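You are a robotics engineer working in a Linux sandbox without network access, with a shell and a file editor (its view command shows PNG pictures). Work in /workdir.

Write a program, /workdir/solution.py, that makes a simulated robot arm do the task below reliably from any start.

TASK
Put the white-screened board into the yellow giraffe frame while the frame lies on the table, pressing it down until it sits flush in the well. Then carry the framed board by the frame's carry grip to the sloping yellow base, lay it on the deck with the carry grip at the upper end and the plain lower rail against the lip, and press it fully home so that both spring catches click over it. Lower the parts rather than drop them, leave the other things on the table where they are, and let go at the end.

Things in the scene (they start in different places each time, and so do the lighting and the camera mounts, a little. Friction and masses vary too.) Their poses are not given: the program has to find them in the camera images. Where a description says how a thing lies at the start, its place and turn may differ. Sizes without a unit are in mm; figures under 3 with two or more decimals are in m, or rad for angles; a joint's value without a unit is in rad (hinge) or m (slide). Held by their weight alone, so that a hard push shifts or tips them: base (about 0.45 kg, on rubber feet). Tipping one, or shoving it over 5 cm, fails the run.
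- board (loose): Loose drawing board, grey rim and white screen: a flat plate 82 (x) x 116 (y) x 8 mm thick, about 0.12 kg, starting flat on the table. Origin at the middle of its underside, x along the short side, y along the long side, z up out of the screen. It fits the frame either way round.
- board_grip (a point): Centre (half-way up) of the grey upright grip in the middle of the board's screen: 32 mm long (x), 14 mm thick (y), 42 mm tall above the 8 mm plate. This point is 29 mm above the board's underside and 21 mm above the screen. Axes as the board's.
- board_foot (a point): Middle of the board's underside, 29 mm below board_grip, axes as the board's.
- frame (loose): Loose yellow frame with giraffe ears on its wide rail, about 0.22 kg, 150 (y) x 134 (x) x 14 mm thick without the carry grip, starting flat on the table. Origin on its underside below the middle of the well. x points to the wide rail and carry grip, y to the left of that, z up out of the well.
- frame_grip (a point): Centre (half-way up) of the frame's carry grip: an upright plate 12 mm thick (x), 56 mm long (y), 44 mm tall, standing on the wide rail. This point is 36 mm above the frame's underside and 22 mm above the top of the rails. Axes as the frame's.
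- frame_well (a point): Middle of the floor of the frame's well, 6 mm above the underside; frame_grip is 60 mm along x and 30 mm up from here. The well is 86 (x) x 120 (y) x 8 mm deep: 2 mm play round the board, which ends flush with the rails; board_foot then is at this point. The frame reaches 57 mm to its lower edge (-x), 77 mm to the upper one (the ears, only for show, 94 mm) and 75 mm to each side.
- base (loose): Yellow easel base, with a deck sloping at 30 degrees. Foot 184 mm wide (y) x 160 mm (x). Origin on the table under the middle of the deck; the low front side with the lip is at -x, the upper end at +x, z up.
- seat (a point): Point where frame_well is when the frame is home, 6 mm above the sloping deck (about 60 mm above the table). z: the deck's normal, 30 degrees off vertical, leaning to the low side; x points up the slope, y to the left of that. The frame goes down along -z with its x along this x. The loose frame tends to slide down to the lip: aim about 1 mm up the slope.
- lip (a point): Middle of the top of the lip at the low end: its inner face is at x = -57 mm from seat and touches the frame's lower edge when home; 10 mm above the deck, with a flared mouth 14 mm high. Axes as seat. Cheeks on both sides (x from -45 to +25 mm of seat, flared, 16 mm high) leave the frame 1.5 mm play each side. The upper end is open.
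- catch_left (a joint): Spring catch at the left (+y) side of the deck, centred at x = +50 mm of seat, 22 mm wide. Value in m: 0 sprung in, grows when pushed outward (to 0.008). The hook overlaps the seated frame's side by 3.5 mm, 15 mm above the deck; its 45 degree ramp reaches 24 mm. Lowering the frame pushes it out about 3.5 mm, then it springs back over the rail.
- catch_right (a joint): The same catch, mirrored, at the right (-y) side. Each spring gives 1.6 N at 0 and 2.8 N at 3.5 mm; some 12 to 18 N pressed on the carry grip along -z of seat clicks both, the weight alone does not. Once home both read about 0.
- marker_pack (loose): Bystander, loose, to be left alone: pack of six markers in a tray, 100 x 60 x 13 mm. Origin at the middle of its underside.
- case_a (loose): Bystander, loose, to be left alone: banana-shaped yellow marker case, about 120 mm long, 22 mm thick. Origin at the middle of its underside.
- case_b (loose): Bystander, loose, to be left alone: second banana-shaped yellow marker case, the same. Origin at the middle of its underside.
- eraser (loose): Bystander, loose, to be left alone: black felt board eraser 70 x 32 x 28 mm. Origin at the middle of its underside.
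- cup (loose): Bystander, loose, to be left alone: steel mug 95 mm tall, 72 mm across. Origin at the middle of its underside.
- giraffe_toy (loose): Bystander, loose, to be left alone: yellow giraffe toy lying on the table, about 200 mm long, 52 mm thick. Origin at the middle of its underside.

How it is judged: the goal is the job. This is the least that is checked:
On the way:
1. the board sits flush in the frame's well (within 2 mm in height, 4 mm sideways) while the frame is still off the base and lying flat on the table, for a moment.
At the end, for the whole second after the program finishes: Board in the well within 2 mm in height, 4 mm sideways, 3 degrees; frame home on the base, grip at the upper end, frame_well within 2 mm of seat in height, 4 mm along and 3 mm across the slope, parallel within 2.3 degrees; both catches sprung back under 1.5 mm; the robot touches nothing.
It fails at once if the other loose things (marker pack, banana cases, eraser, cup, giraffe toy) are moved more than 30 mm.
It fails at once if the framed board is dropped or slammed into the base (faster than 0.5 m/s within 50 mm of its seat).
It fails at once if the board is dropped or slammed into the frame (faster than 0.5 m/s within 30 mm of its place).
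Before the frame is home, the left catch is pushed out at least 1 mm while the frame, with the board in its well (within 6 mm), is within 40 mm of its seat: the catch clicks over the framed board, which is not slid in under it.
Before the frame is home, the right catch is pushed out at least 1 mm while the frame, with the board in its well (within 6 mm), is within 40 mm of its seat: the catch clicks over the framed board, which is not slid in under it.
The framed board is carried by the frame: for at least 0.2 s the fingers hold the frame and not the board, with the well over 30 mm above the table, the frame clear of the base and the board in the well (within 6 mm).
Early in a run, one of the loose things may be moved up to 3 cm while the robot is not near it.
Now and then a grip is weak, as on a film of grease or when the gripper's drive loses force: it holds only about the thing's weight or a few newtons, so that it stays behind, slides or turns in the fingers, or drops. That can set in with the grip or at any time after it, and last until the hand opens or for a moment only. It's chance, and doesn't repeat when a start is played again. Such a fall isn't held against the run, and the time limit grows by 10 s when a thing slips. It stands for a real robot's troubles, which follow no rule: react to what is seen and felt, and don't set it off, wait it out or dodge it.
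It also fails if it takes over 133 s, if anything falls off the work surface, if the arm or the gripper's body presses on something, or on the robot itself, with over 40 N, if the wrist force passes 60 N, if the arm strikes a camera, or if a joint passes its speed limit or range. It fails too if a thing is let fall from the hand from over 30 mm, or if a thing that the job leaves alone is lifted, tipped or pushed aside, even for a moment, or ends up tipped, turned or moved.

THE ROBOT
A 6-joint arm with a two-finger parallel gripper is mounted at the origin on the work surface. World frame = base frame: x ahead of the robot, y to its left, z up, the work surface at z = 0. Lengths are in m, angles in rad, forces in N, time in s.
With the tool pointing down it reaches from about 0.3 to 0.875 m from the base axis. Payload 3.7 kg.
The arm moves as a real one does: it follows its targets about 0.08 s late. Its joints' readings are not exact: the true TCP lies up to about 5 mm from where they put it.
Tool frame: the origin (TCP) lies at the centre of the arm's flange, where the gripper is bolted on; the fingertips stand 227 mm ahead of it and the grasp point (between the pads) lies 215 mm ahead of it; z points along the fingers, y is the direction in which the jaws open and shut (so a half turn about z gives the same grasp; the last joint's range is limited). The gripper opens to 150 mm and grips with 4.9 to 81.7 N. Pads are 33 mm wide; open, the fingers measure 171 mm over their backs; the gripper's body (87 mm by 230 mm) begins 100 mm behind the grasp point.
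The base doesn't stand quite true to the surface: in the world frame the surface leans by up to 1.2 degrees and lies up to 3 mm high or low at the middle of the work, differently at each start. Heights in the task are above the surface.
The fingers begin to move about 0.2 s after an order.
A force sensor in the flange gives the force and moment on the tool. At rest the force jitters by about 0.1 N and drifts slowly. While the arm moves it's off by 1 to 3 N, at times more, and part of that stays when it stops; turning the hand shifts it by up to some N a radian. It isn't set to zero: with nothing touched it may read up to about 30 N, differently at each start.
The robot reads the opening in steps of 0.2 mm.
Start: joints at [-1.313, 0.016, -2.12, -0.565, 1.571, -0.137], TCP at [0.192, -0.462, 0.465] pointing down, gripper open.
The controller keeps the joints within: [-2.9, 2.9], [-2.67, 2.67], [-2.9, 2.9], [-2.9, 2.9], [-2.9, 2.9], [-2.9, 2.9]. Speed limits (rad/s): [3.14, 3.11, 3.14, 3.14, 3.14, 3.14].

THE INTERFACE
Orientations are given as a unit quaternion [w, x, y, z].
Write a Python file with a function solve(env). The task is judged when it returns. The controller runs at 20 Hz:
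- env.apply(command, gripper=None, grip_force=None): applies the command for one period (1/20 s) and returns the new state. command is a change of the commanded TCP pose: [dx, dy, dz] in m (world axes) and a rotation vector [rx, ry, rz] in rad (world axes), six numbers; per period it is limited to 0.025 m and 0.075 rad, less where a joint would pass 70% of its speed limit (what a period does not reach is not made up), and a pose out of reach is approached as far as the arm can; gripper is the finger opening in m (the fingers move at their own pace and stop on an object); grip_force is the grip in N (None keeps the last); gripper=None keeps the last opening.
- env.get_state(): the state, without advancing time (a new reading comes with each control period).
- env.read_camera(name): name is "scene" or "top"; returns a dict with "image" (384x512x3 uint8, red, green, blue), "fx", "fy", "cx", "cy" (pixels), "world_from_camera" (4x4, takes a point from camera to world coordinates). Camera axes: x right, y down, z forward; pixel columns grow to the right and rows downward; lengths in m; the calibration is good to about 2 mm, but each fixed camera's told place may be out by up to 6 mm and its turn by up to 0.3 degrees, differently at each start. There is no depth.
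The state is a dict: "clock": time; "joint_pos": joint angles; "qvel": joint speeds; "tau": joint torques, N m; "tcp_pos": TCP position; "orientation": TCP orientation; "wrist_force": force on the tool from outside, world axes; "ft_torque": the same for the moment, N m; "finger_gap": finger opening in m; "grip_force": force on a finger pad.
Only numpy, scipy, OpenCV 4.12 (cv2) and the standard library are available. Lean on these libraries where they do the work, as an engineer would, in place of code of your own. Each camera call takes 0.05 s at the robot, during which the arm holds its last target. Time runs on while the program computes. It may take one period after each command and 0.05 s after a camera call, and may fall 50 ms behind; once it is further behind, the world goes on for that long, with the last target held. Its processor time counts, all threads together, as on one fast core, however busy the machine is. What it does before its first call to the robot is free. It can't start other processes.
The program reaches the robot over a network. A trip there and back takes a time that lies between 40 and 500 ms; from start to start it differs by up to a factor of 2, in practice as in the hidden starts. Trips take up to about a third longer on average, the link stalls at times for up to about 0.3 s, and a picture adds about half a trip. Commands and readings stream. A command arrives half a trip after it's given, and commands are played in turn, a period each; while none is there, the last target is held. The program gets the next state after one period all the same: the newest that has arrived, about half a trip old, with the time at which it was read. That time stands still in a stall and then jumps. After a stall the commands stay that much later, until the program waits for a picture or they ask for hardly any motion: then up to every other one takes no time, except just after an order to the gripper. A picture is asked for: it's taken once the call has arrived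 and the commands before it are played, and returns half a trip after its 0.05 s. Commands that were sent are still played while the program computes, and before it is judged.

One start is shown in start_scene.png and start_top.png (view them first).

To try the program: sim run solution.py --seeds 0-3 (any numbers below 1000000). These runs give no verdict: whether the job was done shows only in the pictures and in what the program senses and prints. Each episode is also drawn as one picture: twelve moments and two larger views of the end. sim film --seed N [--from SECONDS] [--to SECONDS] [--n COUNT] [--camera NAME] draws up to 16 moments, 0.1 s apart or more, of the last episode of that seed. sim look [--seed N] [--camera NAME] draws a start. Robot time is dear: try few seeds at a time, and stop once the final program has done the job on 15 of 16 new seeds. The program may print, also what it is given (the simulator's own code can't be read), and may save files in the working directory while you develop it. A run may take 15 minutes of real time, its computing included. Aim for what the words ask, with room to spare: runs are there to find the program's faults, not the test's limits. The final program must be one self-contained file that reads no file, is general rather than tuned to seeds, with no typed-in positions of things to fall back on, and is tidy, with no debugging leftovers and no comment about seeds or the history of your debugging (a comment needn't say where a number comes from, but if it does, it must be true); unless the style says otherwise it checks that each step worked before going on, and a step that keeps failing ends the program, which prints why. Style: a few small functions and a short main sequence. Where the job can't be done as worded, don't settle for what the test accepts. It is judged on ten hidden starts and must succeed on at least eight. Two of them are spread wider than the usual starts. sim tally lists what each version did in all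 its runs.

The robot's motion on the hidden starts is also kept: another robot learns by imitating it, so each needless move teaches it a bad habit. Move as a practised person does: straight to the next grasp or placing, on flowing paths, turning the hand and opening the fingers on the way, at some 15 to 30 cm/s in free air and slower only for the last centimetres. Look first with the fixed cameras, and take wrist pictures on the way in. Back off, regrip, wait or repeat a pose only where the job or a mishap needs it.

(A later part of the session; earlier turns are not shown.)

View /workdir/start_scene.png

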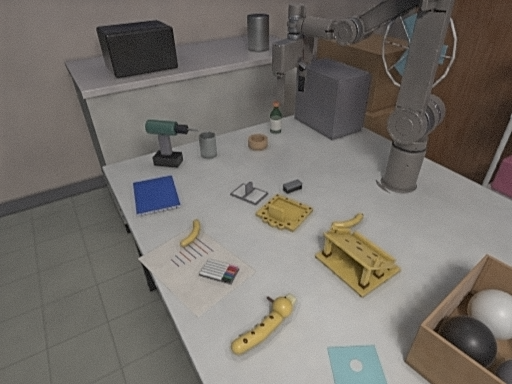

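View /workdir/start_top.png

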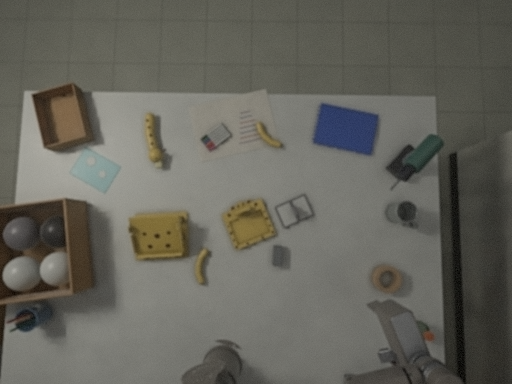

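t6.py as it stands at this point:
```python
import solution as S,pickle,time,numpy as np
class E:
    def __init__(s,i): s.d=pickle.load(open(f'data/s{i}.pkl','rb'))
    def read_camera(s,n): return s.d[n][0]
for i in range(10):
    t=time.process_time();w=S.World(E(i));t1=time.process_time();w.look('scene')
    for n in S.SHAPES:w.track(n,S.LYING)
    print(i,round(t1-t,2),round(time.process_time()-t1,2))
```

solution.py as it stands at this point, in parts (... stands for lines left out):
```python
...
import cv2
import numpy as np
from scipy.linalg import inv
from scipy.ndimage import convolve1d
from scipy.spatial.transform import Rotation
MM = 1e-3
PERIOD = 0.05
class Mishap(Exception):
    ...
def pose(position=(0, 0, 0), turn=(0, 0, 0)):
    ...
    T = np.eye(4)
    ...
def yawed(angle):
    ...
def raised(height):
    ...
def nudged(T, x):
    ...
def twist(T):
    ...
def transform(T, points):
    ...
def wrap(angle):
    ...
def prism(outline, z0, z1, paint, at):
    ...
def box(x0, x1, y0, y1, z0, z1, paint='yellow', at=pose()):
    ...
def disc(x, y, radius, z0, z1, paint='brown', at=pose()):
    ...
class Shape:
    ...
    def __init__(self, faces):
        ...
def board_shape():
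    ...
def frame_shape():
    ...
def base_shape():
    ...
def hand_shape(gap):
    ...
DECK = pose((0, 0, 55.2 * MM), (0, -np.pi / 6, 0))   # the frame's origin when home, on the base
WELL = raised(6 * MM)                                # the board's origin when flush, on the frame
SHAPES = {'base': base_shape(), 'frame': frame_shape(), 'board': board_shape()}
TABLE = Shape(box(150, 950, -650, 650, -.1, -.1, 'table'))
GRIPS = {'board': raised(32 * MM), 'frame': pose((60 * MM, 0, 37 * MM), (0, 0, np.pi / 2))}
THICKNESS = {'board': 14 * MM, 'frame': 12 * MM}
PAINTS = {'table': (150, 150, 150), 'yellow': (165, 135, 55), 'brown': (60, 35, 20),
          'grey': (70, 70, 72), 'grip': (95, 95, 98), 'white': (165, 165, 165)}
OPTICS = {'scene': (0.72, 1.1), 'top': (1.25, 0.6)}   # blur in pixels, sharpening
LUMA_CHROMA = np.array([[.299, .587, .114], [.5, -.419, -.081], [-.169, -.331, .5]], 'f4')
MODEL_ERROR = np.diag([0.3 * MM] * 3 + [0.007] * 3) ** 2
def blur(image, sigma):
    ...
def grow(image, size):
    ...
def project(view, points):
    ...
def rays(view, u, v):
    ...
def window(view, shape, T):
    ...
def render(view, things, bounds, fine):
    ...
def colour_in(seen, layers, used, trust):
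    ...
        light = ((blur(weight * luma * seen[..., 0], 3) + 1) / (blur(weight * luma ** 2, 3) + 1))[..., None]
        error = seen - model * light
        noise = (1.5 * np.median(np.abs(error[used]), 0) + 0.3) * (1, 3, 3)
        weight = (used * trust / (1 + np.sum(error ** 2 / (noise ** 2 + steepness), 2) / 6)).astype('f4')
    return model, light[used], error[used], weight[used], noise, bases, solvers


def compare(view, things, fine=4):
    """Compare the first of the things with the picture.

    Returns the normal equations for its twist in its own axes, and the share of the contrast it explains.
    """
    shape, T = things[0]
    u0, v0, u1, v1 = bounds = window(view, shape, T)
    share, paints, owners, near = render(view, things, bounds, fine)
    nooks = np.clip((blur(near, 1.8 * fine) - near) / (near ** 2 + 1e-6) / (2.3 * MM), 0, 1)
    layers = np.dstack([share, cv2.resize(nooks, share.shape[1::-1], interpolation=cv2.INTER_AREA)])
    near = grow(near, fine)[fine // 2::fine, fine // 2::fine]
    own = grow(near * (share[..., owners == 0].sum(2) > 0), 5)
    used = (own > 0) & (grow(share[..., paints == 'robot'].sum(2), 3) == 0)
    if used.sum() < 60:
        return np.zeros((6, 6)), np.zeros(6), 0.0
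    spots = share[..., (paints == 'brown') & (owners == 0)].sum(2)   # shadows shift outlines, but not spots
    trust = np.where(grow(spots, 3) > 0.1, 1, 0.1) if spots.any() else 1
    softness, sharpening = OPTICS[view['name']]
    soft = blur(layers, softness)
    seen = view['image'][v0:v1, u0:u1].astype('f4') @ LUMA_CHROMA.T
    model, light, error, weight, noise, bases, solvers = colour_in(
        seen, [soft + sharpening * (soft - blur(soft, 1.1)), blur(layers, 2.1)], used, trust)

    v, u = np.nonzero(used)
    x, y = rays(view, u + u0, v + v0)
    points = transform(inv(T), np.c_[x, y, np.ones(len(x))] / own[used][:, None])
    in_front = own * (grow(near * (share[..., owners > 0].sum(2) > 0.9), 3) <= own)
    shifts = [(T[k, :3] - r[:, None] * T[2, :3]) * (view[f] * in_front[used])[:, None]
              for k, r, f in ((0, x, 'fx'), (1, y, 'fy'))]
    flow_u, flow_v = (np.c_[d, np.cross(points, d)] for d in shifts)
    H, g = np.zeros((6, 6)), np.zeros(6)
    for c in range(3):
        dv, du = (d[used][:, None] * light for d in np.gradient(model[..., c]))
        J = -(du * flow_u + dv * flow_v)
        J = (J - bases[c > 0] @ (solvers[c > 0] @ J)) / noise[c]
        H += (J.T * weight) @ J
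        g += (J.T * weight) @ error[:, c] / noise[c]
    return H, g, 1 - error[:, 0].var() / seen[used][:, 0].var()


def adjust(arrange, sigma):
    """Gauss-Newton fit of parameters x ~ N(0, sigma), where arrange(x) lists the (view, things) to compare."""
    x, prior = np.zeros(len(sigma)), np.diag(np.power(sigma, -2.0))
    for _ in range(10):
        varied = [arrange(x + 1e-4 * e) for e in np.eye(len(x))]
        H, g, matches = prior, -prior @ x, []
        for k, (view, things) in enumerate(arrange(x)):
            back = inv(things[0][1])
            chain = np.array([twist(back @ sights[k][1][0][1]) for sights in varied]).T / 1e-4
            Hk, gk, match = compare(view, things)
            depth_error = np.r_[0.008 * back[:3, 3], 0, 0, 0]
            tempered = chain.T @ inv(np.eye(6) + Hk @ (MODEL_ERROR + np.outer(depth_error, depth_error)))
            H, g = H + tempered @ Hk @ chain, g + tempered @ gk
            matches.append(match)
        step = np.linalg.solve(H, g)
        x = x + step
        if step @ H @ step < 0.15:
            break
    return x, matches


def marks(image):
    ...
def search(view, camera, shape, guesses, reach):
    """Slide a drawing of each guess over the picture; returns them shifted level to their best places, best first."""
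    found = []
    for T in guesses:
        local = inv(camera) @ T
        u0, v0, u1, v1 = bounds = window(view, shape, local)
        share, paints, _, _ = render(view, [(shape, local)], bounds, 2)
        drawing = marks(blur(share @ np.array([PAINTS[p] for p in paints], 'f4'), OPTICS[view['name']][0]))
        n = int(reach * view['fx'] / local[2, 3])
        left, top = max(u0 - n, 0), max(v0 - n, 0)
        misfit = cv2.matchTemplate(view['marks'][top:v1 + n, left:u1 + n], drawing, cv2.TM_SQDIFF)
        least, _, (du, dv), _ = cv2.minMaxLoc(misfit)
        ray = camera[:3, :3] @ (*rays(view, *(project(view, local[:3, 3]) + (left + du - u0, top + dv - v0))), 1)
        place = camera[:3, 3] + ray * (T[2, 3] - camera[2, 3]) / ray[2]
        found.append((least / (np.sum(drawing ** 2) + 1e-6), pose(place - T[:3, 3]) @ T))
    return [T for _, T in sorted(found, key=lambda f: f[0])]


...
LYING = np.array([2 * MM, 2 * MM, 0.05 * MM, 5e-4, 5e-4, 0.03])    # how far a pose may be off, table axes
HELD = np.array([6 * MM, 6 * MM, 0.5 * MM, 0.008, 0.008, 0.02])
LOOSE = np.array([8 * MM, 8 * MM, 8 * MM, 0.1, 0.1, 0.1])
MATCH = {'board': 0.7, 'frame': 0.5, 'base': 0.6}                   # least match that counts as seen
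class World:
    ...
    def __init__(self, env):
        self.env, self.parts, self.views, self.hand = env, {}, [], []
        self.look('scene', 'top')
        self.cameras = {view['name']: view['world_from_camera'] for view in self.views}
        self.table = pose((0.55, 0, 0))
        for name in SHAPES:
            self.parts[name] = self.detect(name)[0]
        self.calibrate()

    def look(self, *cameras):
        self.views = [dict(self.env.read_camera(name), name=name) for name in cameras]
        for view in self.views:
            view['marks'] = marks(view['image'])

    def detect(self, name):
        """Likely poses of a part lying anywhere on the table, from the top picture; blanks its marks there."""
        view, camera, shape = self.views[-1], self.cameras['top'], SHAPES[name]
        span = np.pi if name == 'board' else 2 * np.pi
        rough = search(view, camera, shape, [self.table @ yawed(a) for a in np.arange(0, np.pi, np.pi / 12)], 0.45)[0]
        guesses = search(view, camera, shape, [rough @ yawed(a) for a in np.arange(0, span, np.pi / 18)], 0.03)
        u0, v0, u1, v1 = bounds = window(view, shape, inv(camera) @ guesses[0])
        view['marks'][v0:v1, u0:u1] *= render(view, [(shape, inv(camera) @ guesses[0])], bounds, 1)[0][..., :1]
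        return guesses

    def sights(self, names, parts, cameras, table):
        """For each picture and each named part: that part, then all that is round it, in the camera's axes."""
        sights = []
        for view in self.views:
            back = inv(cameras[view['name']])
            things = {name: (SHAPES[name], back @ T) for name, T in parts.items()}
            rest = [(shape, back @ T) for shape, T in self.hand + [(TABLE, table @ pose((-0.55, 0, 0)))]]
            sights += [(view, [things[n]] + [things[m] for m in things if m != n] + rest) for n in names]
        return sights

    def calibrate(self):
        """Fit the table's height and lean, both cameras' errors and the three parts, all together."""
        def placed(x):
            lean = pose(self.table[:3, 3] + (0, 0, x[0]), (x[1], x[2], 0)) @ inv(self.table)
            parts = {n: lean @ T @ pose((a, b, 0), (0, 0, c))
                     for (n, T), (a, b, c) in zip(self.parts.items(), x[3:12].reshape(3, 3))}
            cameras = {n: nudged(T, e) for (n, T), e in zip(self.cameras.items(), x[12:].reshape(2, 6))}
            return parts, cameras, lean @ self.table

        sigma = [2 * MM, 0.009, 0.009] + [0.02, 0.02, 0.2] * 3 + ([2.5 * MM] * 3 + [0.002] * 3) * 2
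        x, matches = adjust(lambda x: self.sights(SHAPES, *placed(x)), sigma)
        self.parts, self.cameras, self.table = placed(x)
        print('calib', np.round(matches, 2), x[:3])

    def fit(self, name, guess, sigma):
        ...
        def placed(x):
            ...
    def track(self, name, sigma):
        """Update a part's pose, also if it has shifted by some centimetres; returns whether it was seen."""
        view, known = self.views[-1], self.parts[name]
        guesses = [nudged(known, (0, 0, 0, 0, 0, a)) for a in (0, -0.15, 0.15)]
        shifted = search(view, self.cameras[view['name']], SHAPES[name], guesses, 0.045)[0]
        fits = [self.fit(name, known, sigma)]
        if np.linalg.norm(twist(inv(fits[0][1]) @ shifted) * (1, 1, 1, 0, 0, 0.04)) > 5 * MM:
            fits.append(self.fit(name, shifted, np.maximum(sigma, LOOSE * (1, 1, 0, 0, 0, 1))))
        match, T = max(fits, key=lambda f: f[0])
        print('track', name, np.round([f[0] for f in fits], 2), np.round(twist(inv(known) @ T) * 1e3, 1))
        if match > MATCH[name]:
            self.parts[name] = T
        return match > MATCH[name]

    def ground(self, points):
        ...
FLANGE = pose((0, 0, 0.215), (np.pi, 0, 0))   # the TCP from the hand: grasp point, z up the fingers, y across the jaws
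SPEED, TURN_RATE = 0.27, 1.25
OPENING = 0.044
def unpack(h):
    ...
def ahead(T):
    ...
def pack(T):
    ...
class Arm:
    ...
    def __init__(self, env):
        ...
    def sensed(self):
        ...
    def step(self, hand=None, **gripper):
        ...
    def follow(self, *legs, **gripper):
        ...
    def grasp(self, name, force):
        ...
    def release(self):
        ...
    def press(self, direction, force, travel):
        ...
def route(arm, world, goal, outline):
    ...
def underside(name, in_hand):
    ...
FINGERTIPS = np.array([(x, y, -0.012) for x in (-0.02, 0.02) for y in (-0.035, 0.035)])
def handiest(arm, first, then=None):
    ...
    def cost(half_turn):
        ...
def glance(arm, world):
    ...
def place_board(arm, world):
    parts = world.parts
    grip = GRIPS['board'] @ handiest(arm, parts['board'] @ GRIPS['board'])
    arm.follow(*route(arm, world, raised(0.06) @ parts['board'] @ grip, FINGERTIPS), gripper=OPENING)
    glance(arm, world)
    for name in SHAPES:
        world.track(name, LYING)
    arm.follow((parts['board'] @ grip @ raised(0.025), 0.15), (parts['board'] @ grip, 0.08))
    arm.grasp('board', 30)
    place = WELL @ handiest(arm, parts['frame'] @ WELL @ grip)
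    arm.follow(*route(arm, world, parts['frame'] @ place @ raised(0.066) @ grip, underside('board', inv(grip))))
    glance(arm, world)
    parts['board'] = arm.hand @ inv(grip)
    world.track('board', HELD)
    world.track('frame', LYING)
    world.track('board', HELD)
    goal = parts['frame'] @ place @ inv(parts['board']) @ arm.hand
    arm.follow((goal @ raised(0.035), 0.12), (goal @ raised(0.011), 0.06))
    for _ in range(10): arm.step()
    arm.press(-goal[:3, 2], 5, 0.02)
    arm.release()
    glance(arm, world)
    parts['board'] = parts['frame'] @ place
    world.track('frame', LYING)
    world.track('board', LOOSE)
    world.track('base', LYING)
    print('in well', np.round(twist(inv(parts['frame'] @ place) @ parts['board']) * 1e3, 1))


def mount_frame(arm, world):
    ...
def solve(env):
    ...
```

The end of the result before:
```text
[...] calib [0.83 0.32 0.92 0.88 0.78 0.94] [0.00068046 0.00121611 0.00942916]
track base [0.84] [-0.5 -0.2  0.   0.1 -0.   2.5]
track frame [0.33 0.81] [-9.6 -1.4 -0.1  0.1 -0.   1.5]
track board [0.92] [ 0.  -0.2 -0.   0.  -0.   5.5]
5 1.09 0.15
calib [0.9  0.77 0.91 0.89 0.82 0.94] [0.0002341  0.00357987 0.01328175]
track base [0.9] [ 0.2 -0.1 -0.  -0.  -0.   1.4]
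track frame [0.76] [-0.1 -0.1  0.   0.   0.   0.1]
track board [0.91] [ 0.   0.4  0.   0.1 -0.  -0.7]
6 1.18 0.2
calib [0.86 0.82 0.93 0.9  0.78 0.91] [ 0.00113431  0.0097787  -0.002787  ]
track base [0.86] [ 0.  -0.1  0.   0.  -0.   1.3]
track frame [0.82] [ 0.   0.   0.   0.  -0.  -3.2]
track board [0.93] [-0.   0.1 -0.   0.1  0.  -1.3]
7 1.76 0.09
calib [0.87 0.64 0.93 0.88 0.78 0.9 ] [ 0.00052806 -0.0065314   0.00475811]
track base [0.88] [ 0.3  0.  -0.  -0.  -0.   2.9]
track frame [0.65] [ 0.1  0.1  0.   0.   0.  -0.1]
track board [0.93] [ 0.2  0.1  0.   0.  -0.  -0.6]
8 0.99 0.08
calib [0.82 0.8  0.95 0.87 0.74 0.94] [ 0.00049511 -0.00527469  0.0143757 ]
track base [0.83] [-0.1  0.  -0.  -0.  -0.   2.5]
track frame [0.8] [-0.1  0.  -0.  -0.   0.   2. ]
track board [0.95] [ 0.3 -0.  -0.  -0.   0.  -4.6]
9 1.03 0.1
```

```bash
cd /workdir; python3 - <<'E'
s=open('solution.py').read()
s=s.replace('''def compare(view, things, fine=4):
    """Compare the first of the things with the picture.
''','''def compare(view, things, hazy):
    """Compare the first of the things with the picture; both blurred if hazy, to pull in a rough guess.
''')
s=s.replace('''    shape, T = things[0]
    u0, v0, u1, v1 = bounds''','''    (shape, T), fine = things[0], 2 if hazy else 4
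    u0, v0, u1, v1 = bounds''')
s=s.replace('''    model, light, error, weight, noise, bases, solvers = colour_in(
        seen, [soft + sharpening * (soft - blur(soft, 1.1)), blur(layers, 2.1)], used, trust)
''','''    layers = [soft + sharpening * (soft - blur(soft, 1.1)), blur(layers, 2.1)]
    if hazy:
        seen, layers, trust = blur(seen, 1.2), [blur(layer, 1.2) for layer in layers], 1
    model, light, error, weight, noise, bases, solvers = colour_in(seen, layers, used, trust)
''')
s=s.replace("    for _ in range(10):\n        varied","    hazy = True\n    for count in range(14):\n        varied").replace("compare(view, things)\n","compare(view, things, hazy)\n")
s=s.replace("""        if step @ H @ step < 0.15:
            break
""","""        if not hazy and step @ H @ step < 0.15:
            break
        hazy = hazy and count < 5 and step @ H @ step > 3
""")
s=s.replace("""            self.parts[name] = self.detect(name)[0]
""","""            self.parts[name] = self.detect(name)[0]
        print({n: twist(T).round(3) for n, T in self.parts.items()})
""").replace("        print('calib',","        print({n: twist(T).round(3) for n, T in self.parts.items()})\n        print('calib',")
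open('solution.py','w').write(s)
E
export OMP_NUM_THREADS=1 OPENBLAS_NUM_THREADS=1; python3 t6.py | sed 's/array//g; s/  */ /g'
```

```text
{'base': ([ 0.661, 0.145, 0. , 0. , 0. , -0.175]), 'frame': ([ 0.616, -0.091, 0. , 0. , 0. , 0.524]), 'board': ([ 0.468, -0.229, 0. , 0. , 0. , 0.262])}
{'base': ([ 0.655, 0.144, 0.004, 0.013, 0.006, -0.252]), 'frame': ([ 0.607, -0.089, 0.001, 0.014, 0.002, 0.469]), 'board': ([ 0.464, -0.228, 0. , 0.014, 0.004, 0.179])}
calib [0.88 0.8 0.95 0.9 0.7 0.92] [0.00279337 0.01360387 0.00478327]
track base [0.88] [-0.1 -0.1 0. 0. -0. -1.3]
track frame [0.81] [ 0.1 0.1 -0. 0. -0. -0.3]
track board [0.95] [ 0.1 0. -0. -0. -0. -0.8]
0 1.79 0.18
{'base': ([0.455, 0.349, 0. , 0. , 0. , 0. ]), 'frame': ([ 0.448, -0.189, 0. , 0. , 0. , 2.356]), 'board': ([ 0.498, 0.068, 0. , 0. , 0. , -1.745])}
{'base': ([ 0.46 , 0.344, 0. , -0.003, 0.011, 0.017]), 'frame': ([ 4.540e-01, -1.910e-01, 2.000e-03, 1.000e-02, 9.000e-03,
 2.279e+00]), 'board': ([ 5.040e-01, 6.300e-02, 1.000e-03, -1.100e-02, 5.000e-03,
 -1.684e+00])}
calib [0.86 0.84 0.94 0.86 0.8 0.9 ] [ 0.00046211 -0.00310375 0.01050255]
track base [0.86] [0.2 0.1 0. 0. 0. 0.4]
track frame [0.84] [ 0. -0.2 -0. 0. -0. 1.3]
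track board [0.94] [ 0.2 -0.3 -0. -0. 0. -0.8]
1 1.88 0.14
{'base': ([ 0.429, -0.365, 0. , 0. , 0. , -0.175]), 'frame': ([ 0.611, -0.013, 0. , 0. , 0. , -2.269]), 'board': ([0.486, 0.255, 0. , 0. , 0. , 1.047])}
{'base': ([ 0.425, -0.365, -0.009, 0.021, 0.004, -0.184]), 'frame': ([ 6.040e-01, -9.000e-03, -1.000e-03, 1.000e-02, 2.500e-02,
 -2.211e+00]), 'board': ([ 0.483, 0.256, 0.005, 0.021, -0.009, 1.033])}
calib [0.83 0.73 0.92 0.84 0.84 0.94] [-0.00097483 0.02167369 0.00207179]
track base [0.83] [ 0.3 0. -0. -0. 0. -4.9]
track frame [0.74] [ 0.1 -0.3 0. 0. -0. -0.1]
track board [0.92] [ 0.1 -0.2 -0. 0. 0. -6.4]
2 1.13 0.13
{'base': ([0.481, 0.236, 0. , 0. , 0. , 0. ]), 'frame': ([ 0.615, -0.336, 0. , 0. , 0. , 2.094]), 'board': ([ 0.577, -0.102, 0. , 0. , 0. , 2.094])}
{'base': ([ 0.481, 0.24 , -0.001, 0.002, -0.02 , 0.004]), 'frame': ([ 0.614, -0.333, 0. , -0.02 , -0.015, 2.094]), 'board': ([ 0.578, -0.099, 0. , -0.02 , -0.014, 2.105])}
calib [0.87 0.82 0.95 0.89 0.8 0.93] [-0.00026236 0.00232223 -0.02000015]
track base [0.87] [ 0.1 0.2 -0. 0. -0. -0.2]
track frame [0.81] [ 0.3 -0.4 -0. -0. 0. 0.4]
track board [0.95] [-0.1 0.6 0. 0.1 0. 2.3]
3 1.34 0.14
{'base': ([ 0.503, -0.288, 0. , 0. , 0. , 0. ]), 'frame': ([ 0.51 , 0.053, 0. , 0. , 0. , -2.967]), 'board': ([0.753, 0.048, 0. , 0. , 0. , 0. ])}
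{'base': ([ 0.501, -0.289, 0.004, -0.009, -0.007, -0.02 ]), 'frame': ([ 5.070e-01, 5.200e-02, 1.000e-03, 9.000e-03, -1.400e-02,
 -2.965e+00]), 'board': ([ 0.744, 0.044, 0.003, -0.009, -0.007, 0.016])}
calib [0.84 0.79 0.63 0.85 0.72 0.81] [ 0.00156371 -0.00869121 -0.00694208]
track base [0.85] [ 0.7 -0.7 0. -0. 0.1 -2. ]
track frame [0.79] [-0.7 -0.6 -0. -0. -0.1 1.6]
track board [0.63 0.64] [19. 16.5 0.1 -0. -0. 84.2]
4 1.39 0.24
{'base': ([ 0.564, -0.035, 0. , 0. , 0. , -0.175]), 'frame': ([0.535, 0.364, 0. , 0. , 0. , 0.262]), 'board': ([ 0.504, -0.241, 0. , 0. , 0. , 1.309])}
{'base': ([ 0.566, -0.035, 0.001, 0.013, 0.006, -0.137]), 'frame': ([0.532, 0.364, 0.006, 0.014, 0.004, 0.24 ]), 'board': ([ 0.505, -0.242, -0.002, 0.015, -0.004, 1.297])}
calib [0.85 0.85 0.93 0.87 0.79 0.94] [0.0011242 0.01354104 0.00534211]
track base [0.85] [ 0.3 0.4 -0. 0. -0. -0.4]
track frame [0.84] [-0.2 -0. 0. 0. 0. 0.4]
track board [0.92] [-0.3 0.1 -0. -0. 0. 0.7]
5 1.09 0.13
{'base': ([ 0.661, -0.083, 0. , 0. , 0. , 0.087]), 'frame': ([ 0.629, 0.157, 0. , 0. , 0. , -1.745]), 'board': ([ 0.482, -0.208, 0. , 0. , 0. , 2.618])}
{'base': ([ 0.666, -0.081, -0.002, 0.005, 0.013, 0.179]), 'frame': ([ 0.633, 0.161, -0. , -0.009, 0.013, -1.708]), 'board': ([ 4.880e-01, -2.070e-01, 0.000e+00, 1.900e-02, -1.000e-03,
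 2.686e+00])}
calib [0.9 0.77 0.91 0.89 0.82 0.94] [0.00027516 0.00369157 0.01340061]
track base [0.89] [ 0.3 -0.1 -0. -0. -0. 1.3]
track frame [0.77] [-0.1 -0.1 0. 0. 0. 0.3]
track board [0.91] [-0. 0.4 0. 0.1 -0. -1.1]
6 1.25 0.2
{'base': ([ 0.435, 0.237, 0. , 0. , 0. , -0.175]), 'frame': ([ 0.593, -0.03 , 0. , 0. , 0. , 0.785]), 'board': ([ 0.456, -0.253, 0. , 0. , 0. , 2.88 ])}
{'base': ([ 0.433, 0.238, 0.003, 0.01 , -0.002, -0.112]), 'frame': ([ 0.589, -0.028, 0.001, 0.008, -0.006, 0.752]), 'board': ([ 4.550e-01, -2.520e-01, -2.000e-03, -2.000e-03, -1.400e-02,
 2.888e+00])}
calib [0.86 0.82 0.93 0.9 0.78 0.91] [ 0.00114018 0.0096778 -0.00283431]
track base [0.86] [-0. -0.1 0. 0. -0. 1.5]
track frame [0.83] [ 0.1 0. 0. 0. -0. -3.6]
track board [0.93] [-0. 0. -0. 0. 0. -2.3]
7 1.5 0.18
{'base': ([ 0.479, 0.026, 0. , 0. , 0. , -0.175]), 'frame': ([ 0.521, -0.261, 0. , 0. , 0. , 1.309]), 'board': ([0.513, 0.211, 0. , 0. , 0. , 3.054])}
{'base': ([ 0.481, 0.025, 0.001, -0.007, 0.004, -0.123]), 'frame': ([ 0.519, -0.257, 0.002, -0.003, 0.008, 1.23 ]), 'board': ([ 5.130e-01, 2.140e-01, -1.000e-03, 7.000e-03, 1.000e-02,
 3.009e+00])}
calib [0.88 0.64 0.93 0.88 0.78 0.9 ] [ 0.00055003 -0.00659114 0.0048136 ]
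track base [0.88] [ 0.4 0.1 -0. -0. -0. 3.1]
track frame [0.64] [0.1 0.1 0. 0. 0. 0.2]
track board [0.93] [ 0.2 0.1 0. 0. 0. -0.5]
8 1.31 0.16
{'base': ([ 0.591, 0.194, 0. , 0. , 0. , -0.175]), 'frame': ([ 0.578, -0.036, 0. , 0. , 0. , 1.571]), 'board': ([ 0.467, -0.334, 0. , 0. , 0. , 0.785])}
{'base': ([ 0.585, 0.195, -0.001, -0.007, 0.014, -0.223]), 'frame': ([ 0.575, -0.033, 0. , 0.007, 0.015, 1.56 ]), 'board': ([ 0.461, -0.331, 0.003, 0. , 0.016, 0.702])}
calib [0.82 0.8 0.95 0.87 0.74 0.94] [ 0.0004844 -0.00518241 0.0144705 ]
track base [0.83] [-0.1 0. -0. -0. -0. 2.4]
track frame [0.8] [-0.2 0. -0. -0. 0. 1.8]
track board [0.95] [ 0.3 -0. -0. -0. 0. -3.6]
9 1.3 0.13
```

```bash
cd /workdir; python3 - <<'E'
s=open('solution.py').read()
a=s.index("    def detect(self");b=s.index("    def sights(")
s=s[:a]+'''    def detect(self, name):
        """Rough pose of a part lying anywhere on the table, from the top picture, whose marks it then loses."""
        view, camera, shape = self.views[-1], self.cameras['top'], SHAPES[name]
        found = []
        for side in (-0.28, 0, 0.28):   # the part looks different from each side
            guesses = [self.table @ pose((0, side, 0), (0, 0, a)) for a in np.arange(12) * np.pi / 12]
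            found.append(search(view, camera, shape, guesses, 0.25))
        found = [search(view, camera, shape, [T @ yawed(a) for a in (-0.09, 0, 0.09)], 0.02) for _, T in found]
        best = min(found, key=lambda f: f[0])[1]
        turns = np.add.outer(np.arange(4) * np.pi / 2, np.arange(-3, 4) * 0.07).ravel()
        _, best = search(view, camera, shape, [best @ yawed(a) for a in turns], 0.04)
        u0, v0, u1, v1 = bounds = window(view, shape, inv(camera) @ best)
        view['marks'][v0:v1, u0:u1] *= render(view, [(shape, inv(camera) @ best)], bounds, 1)[0][..., :1]
        return best

'''+s[b:]
s=s.replace("self.detect(name)[0]","self.detect(name)").replace("guesses, 0.045)[0]","guesses, 0.045)[1]")
s=s.replace("    return [T for _, T in sorted(found, key=lambda f: f[0])]","    return min(found, key=lambda f: f[0])").replace("returns them shifted level to their best places, best first.","returns the least misfit and that guess, shifted level.")
s=s.replace("        print({n: twist(T).round(3) for n, T in self.parts.items()})\n","")
open('solution.py','w').write(s)
E
for s in $(seq 100 159); do sim look --seed $s --camera top >/dev/null; done
cat > t7.py <<'E'
import solution as S,pickle,time,numpy as np,cv2
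d=pickle.load(open('data/s5.pkl','rb'));out=[]
for i in range(100,160):
    im=cv2.imread(f'pics/look_{i}.png')
    w=S.World.__new__(S.World);v=dict(d['top'][0],image=im[...,::-1],name='top');v['marks']=S.marks(v['image'])
    w.views=[v];w.cameras={'top':v['world_from_camera']};w.table=S.pose((.55,0,0));w.parts={};w.hand=[]
    t=time.time()
    for n in S.SHAPES:w.parts[n]=w.detect(n)
    t=time.time()-t
    ms=[w.fit(n,w.parts[n],S.LOOSE)[0] for n in S.SHAPES]
    print(i,round(t,2),np.round(ms,2),[S.twist(T)[[0,1,5]].round(2).tolist() for T in w.parts.values()])
    for n,T in w.parts.items():
        p=S.project(v,S.transform(S.inv(w.cameras['top'])@T,[(0,0,.02),(.09,0,.02)])).astype(int)
        cv2.arrowedLine(im,tuple(p[0]),tuple(p[1]),{'base':(0,0,255),'frame':(255,0,0),'board':(0,255,0)}[n],1)
    out.append(im[120:290,75:400])
cv2.imwrite('z.png',np.vstack([np.hstack(out[i:i+6]) for i in range(0,60,6)]))
E
export OMP_NUM_THREADS=1 OPENBLAS_NUM_THREADS=1; python3 t7.py
```

View /workdir/z.png

```text
[ WARN:0@0.193] global loadsave.cpp:275 findDecoder imread_('pics/look_100.png'): can't open/read file: check file path/integrity
Traceback (most recent call last):
  File "/workdir/t7.py", line 5, in <module>
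    w=S.World.__new__(S.World);v=dict(d['top'][0],image=im[...,::-1],name='top');v['marks']=S.marks(v['image'])
                                                        ~~^^^^^^^^^^
TypeError: 'NoneType' object is not subscriptable
```

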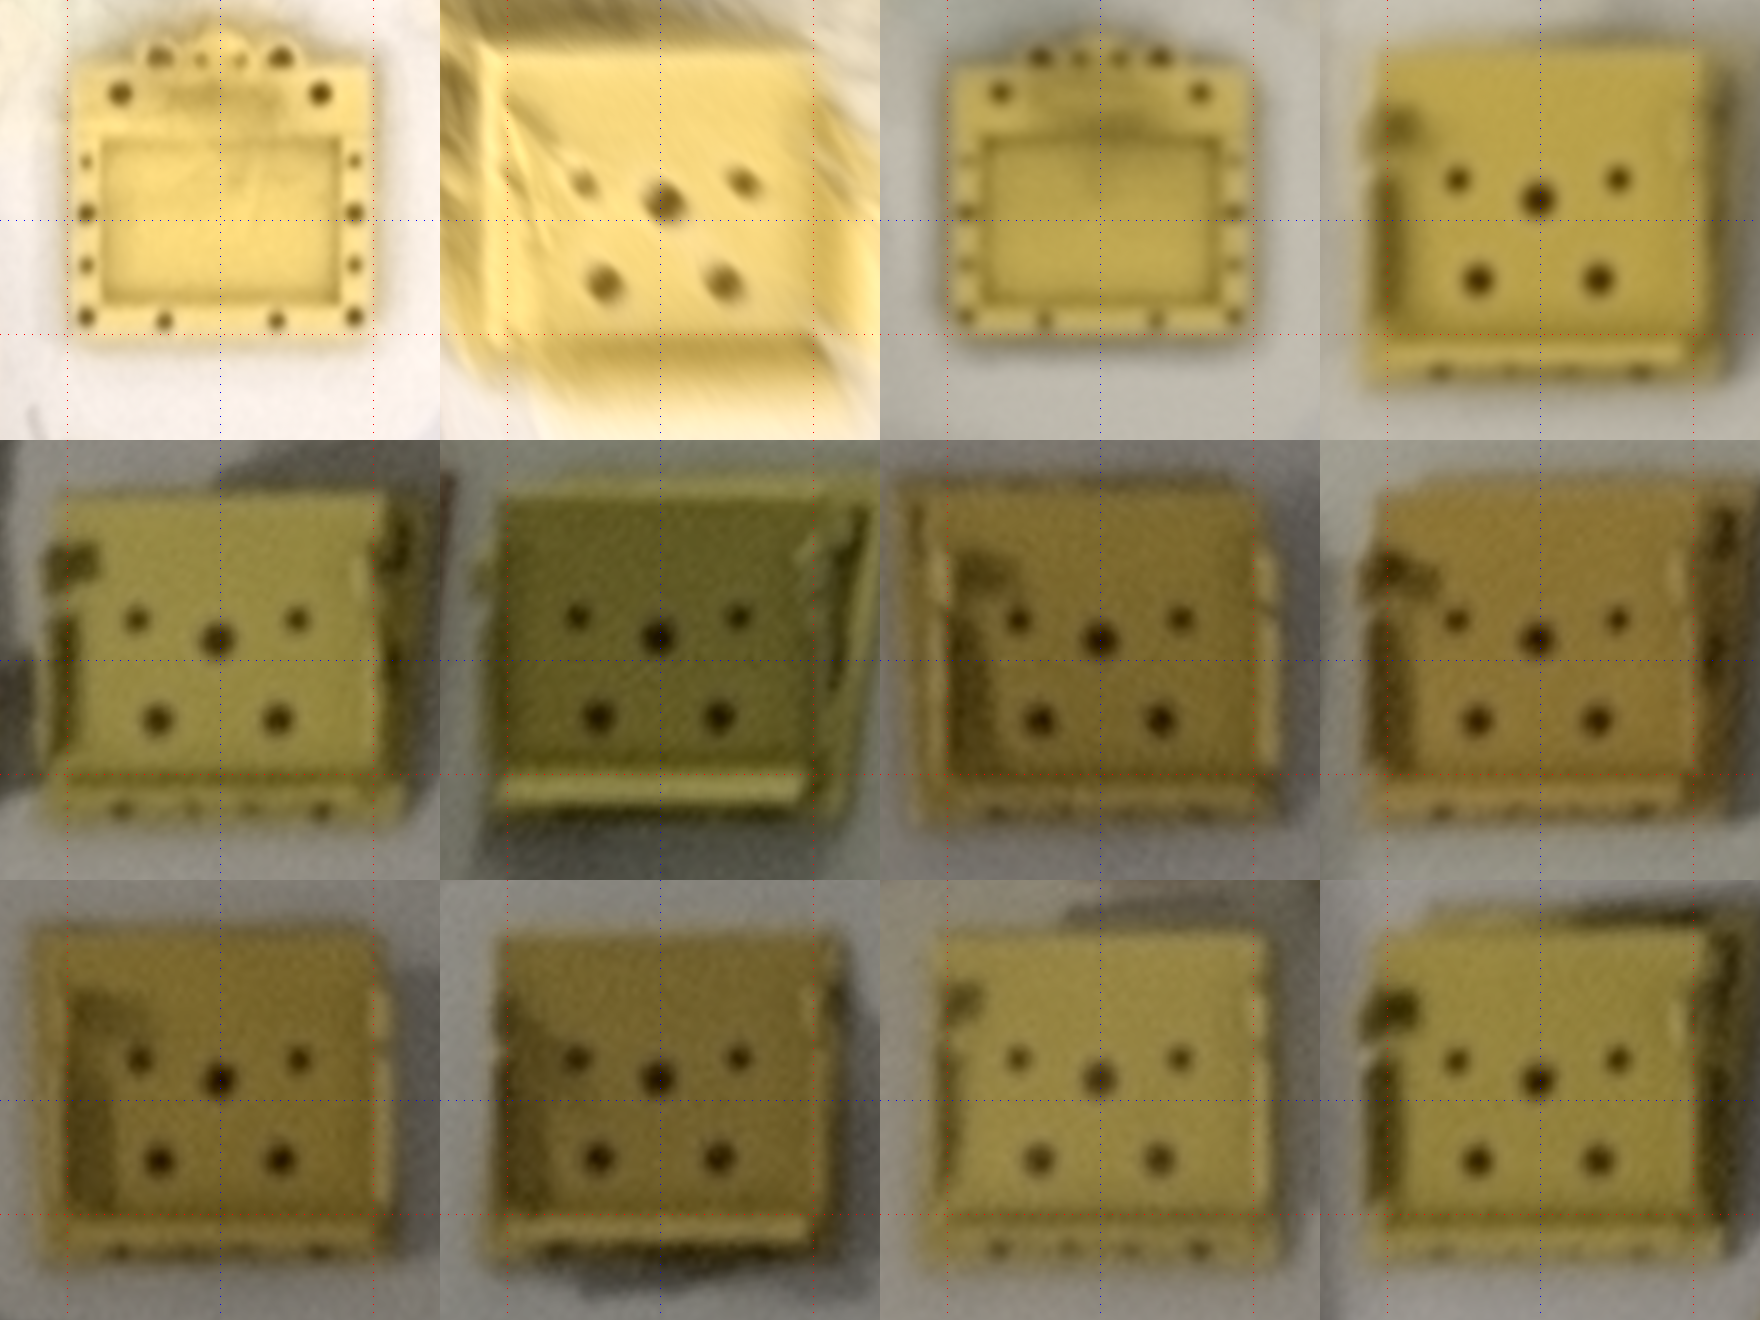

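```bash
cd /workdir; ls pics | tr '\n' ' '; sim look --seed 100 --camera top
```

```text
look_1.png look_10.png look_11.png look_12.png look_13.png look_14.png look_15.png look_16.png look_17.png look_18.png look_19.png look_2.png look_20.png look_21.png look_22.png look_23.png look_24.png look_25.png look_26.png look_27.png look_28.png look_29.png look_3.png look_30.png look_31.png look_32.png look_33.png look_34.png look_35.png look_36.png look_37.png look_38.png look_39.png look_4.png look_40.png look_41.png look_42.png look_43.png look_44.png look_45.png look_46.png look_47.png look_48.png look_49.png look_5.png look_50.png look_51.png look_52.png look_53.png look_54.png look_55.png look_56.png look_57.png look_58.png look_59.png look_6.png look_60.png look_61.png look_62.png look_63.png look_64.png look_65.png look_66.png look_67.png look_68.png look_69.png look_7.png look_70.png look_71.png look_72.png look_8.png look_9.png part_0_1.png picture: /workdir/pics/look_73.png
```

```bash
cd /workdir; sed -i 's/look_{i}/look_{i-87}/' t7.py; export OMP_NUM_THREADS=1 OPENBLAS_NUM_THREADS=1; python3 t7.py
```

View /workdir/z.png

```text
100 0.89 [0.88 0.75 0.91] [[0.59, -0.09, -0.09], [0.58, 0.15, 0.52], [0.58, -0.29, 0.17]]
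101 0.85 [0.9  0.73 0.93] [[0.64, 0.15, 0.09], [0.58, -0.13, 0.61], [0.48, -0.39, 1.22]]
102 1.09 [0.9  0.63 0.89] [[0.45, 0.27, -0.09], [0.53, -0.23, 1.07], [0.48, 0.02, 2.45]]
103 0.81 [0.83 0.72 0.93] [[0.63, -0.02, 0.09], [0.52, 0.16, -3.07], [0.68, -0.22, 1.12]]
104 0.81 [0.87 0.82 0.92] [[0.5, -0.08, 0.0], [0.5, -0.29, -1.05], [0.53, 0.24, 0.35]]
105 0.8 [0.85 0.76 0.95] [[0.58, -0.27, 0.09], [0.64, 0.13, 2.18], [0.46, -0.11, 1.48]]
106 0.8 [0.91 0.61 0.92] [[0.44, 0.2, 0.09], [0.61, -0.33, 2.36], [0.54, -0.09, 2.11]]
107 0.82 [0.93 0.59 0.92] [[0.56, 0.2, -0.16], [0.52, -0.07, 2.62], [0.48, -0.3, 1.14]]
108 0.79 [0.83 0.75 0.85] [[0.46, -0.31, -0.09], [0.45, -0.1, 0.88], [0.54, 0.35, 0.09]]
109 0.76 [0.86 0.79 0.95] [[0.53, -0.06, 0.0], [0.45, 0.31, 1.92], [0.63, -0.32, 1.48]]
110 0.79 [0.9  0.74 0.92] [[0.59, -0.02, -0.16], [0.5, 0.27, 0.79], [0.44, -0.19, 0.96]]
111 0.77 [0.81 0.81 0.95] [[0.6, -0.03, 0.09], [0.56, 0.32, -0.21], [0.52, -0.33, 1.48]]
112 0.75 [0.8  0.8  0.95] [[0.51, -0.01, 0.09], [0.54, -0.25, -2.09], [0.54, 0.31, 1.99]]
113 0.75 [0.87 0.67 0.95] [[0.47, 0.29, 0.02], [0.47, -0.29, 3.07], [0.52, 0.01, 1.4]]
114 0.75 [0.85 0.71 0.94] [[0.55, -0.33, -0.26], [0.5, 0.13, -0.23], [0.52, -0.03, 1.4]]
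115 0.76 [0.93 0.81 0.9 ] [[0.62, 0.29, -0.16], [0.63, -0.15, -2.55], [0.44, 0.01, 2.36]]
116 0.75 [0.88 0.76 0.91] [[0.6, 0.24, -0.16], [0.59, 0.03, -1.41], [0.64, -0.28, 2.07]]
117 0.74 [0.83 0.79 0.96] [[0.48, -0.27, -0.09], [0.55, 0.01, -0.72], [0.5, 0.27, 1.64]]
118 0.78 [0.83 0.84 0.92] [[0.47, -0.3, 0.17], [0.65, -0.08, -1.95], [0.46, 0.18, 0.52]]
119 0.76 [0.89 0.65 0.9 ] [[0.49, 0.05, 0.17], [0.56, -0.28, -2.81], [0.53, 0.26, 1.31]]
120 0.76 [0.84 0.75 0.93] [[0.58, -0.27, 0.0], [0.64, 0.02, 1.92], [0.6, 0.35, 1.05]]
121 0.76 [0.81 0.74 0.94] [[0.45, -0.33, 0.09], [0.58, -0.08, -2.27], [0.58, 0.16, 1.55]]
122 0.74 [0.86 0.81 0.92] [[0.62, -0.07, 0.09], [0.56, 0.2, -0.23], [0.49, -0.19, 0.52]]
123 0.78 [0.9  0.76 0.92] [[0.54, -0.33, -0.16], [0.55, 0.02, -0.52], [0.43, 0.13, 2.71]]
124 0.81 [0.85 0.85 0.87] [[0.59, -0.2, -0.16], [0.67, 0.13, -2.07], [0.45, -0.01, 2.62]]
125 0.76 [0.82 0.82 0.93] [[0.53, -0.2, 0.16], [0.52, 0.22, 2.79], [0.57, 0.02, 0.79]]
126 0.78 [0.9  0.72 0.88] [[0.59, -0.03, -0.23], [0.47, -0.21, -2.55], [0.54, 0.23, 1.05]]
127 0.79 [0.9  0.85 0.92] [[0.58, -0.02, -0.16], [0.56, 0.25, 1.05], [0.47, -0.24, 1.92]]
128 0.77 [0.87 0.89 0.94] [[0.55, 0.03, -0.09], [0.62, 0.3, -1.14], [0.59, -0.2, 1.05]]
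129 0.79 [0.83 0.79 0.96] [[0.47, -0.34, 0.26], [0.55, 0.15, 2.53], [0.45, -0.03, 1.83]]
130 0.76 [0.84 0.64 0.84] [[0.44, -0.09, 0.09], [0.55, -0.36, 1.31], [0.77, 0.02, 2.88]]
131 0.74 [0.85 0.76 0.91] [[0.51, -0.12, 0.09], [0.49, 0.2, -0.21], [0.5, -0.33, 0.45]]
132 0.78 [0.88 0.83 0.94] [[0.47, 0.08, 0.26], [0.41, 0.29, 1.55], [0.53, -0.36, 0.43]]
133 0.78 [0.82 0.68 0.91] [[0.43, -0.32, 0.09], [0.58, 0.22, 1.48], [0.47, 0.08, 1.22]]
134 0.76 [0.84 0.68 0.9 ] [[0.42, -0.31, -0.09], [0.62, -0.05, 3.07], [0.61, 0.25, -0.16]]
135 0.8 [0.88 0.74 0.95] [[0.46, 0.31, -0.16], [0.53, -0.28, 1.14], [0.52, -0.03, 0.45]]
136 0.77 [0.86 0.83 0.9 ] [[0.65, -0.2, -0.16], [0.42, 0.24, -0.43], [0.63, 0.05, 0.35]]
137 0.75 [0.87 0.72 0.89] [[0.54, -0.13, 0.17], [0.45, -0.4, 1.57], [0.46, 0.2, 2.36]]
138 0.8 [0.92 0.78 0.93] [[0.62, 0.26, -0.09], [0.49, -0.01, -0.72], [0.54, -0.23, 1.4]]
139 0.82 [0.84 0.77 0.91] [[0.51, -0.14, -0.24], [0.54, 0.07, 2.62], [0.64, 0.25, 2.88]]
140 0.77 [0.88 0.69 0.88] [[0.61, -0.05, 0.09], [0.4, -0.34, 2.36], [0.62, 0.16, 2.27]]
141 0.76 [0.83 0.8  0.95] [[0.56, -0.3, -0.09], [0.59, 0.24, 1.05], [0.53, -0.1, 1.74]]
142 0.77 [0.87 0.71 0.9 ] [[0.63, -0.03, 0.16], [0.44, -0.18, 0.52], [0.51, 0.29, 1.74]]
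143 0.78 [0.9  0.78 0.94] [[0.48, 0.22, 0.1], [0.46, -0.32, -2.16], [0.59, 0.04, 2.18]]
144 0.8 [0.89 0.83 0.95] [[0.48, 0.28, 0.09], [0.64, -0.13, -2.71], [0.42, -0.04, 0.88]]
145 0.78 [0.79 0.8  0.92] [[0.44, -0.29, -0.07], [0.42, 0.15, 1.83], [0.63, -0.12, 2.71]]
146 0.77 [0.86 0.72 0.93] [[0.61, 0.27, -0.09], [0.48, -0.24, 0.35], [0.48, 0.05, 0.43]]
147 0.78 [0.84 0.76 0.94] [[0.52, -0.14, -0.16], [0.5, -0.37, 0.43], [0.53, 0.3, 1.4]]
148 0.81 [0.88 0.79 0.93] [[0.6, 0.2, 0.26], [0.53, -0.31, -0.81], [0.53, -0.05, 0.35]]
149 0.77 [0.88 0.84 0.92] [[0.52, -0.39, -0.23], [0.55, 0.25, 3.04], [0.42, 0.02, 1.99]]
150 0.77 [0.82 0.74 0.94] [[0.63, -0.09, 0.0], [0.43, 0.26, -0.07], [0.6, -0.36, 1.05]]
151 0.8 [0.89 0.86 0.96] [[0.52, 0.12, 0.17], [0.59, -0.09, -0.09], [0.4, -0.26, 1.74]]
152 0.82 [0.86 0.78 0.93] [[0.64, 0.1, 0.09], [0.63, -0.23, -2.69], [0.49, 0.31, 3.04]]
153 0.81 [0.85 0.74 0.89] [[0.57, -0.3, -0.16], [0.45, 0.09, 0.17], [0.67, 0.18, 2.62]]
154 0.82 [0.89 0.76 0.93] [[0.56, 0.23, 0.17], [0.54, -0.01, -1.74], [0.47, -0.36, 0.96]]
155 0.77 [0.87 0.82 0.94] [[0.56, 0.26, 0.09], [0.6, -0.31, -2.97], [0.48, 0.07, 0.7]]
156 0.78 [0.88 0.65 0.92] [[0.6, 0.21, -0.07], [0.46, -0.41, 1.31], [0.56, -0.13, 0.63]]
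157 0.8 [0.81 0.69 0.95] [[0.6, -0.08, -0.89], [0.45, 0.34, 0.0], [0.52, -0.35, 1.83]]
158 0.78 [0.83 0.61 0.97] [[0.43, -0.26, -0.23], [0.54, 0.28, 1.57], [0.57, 0.12, 1.29]]
159 0.82 [0.93 0.64 0.92] [[0.55, 0.23, -0.23], [0.49, -0.07, 0.28], [0.44, -0.34, 0.26]]
```

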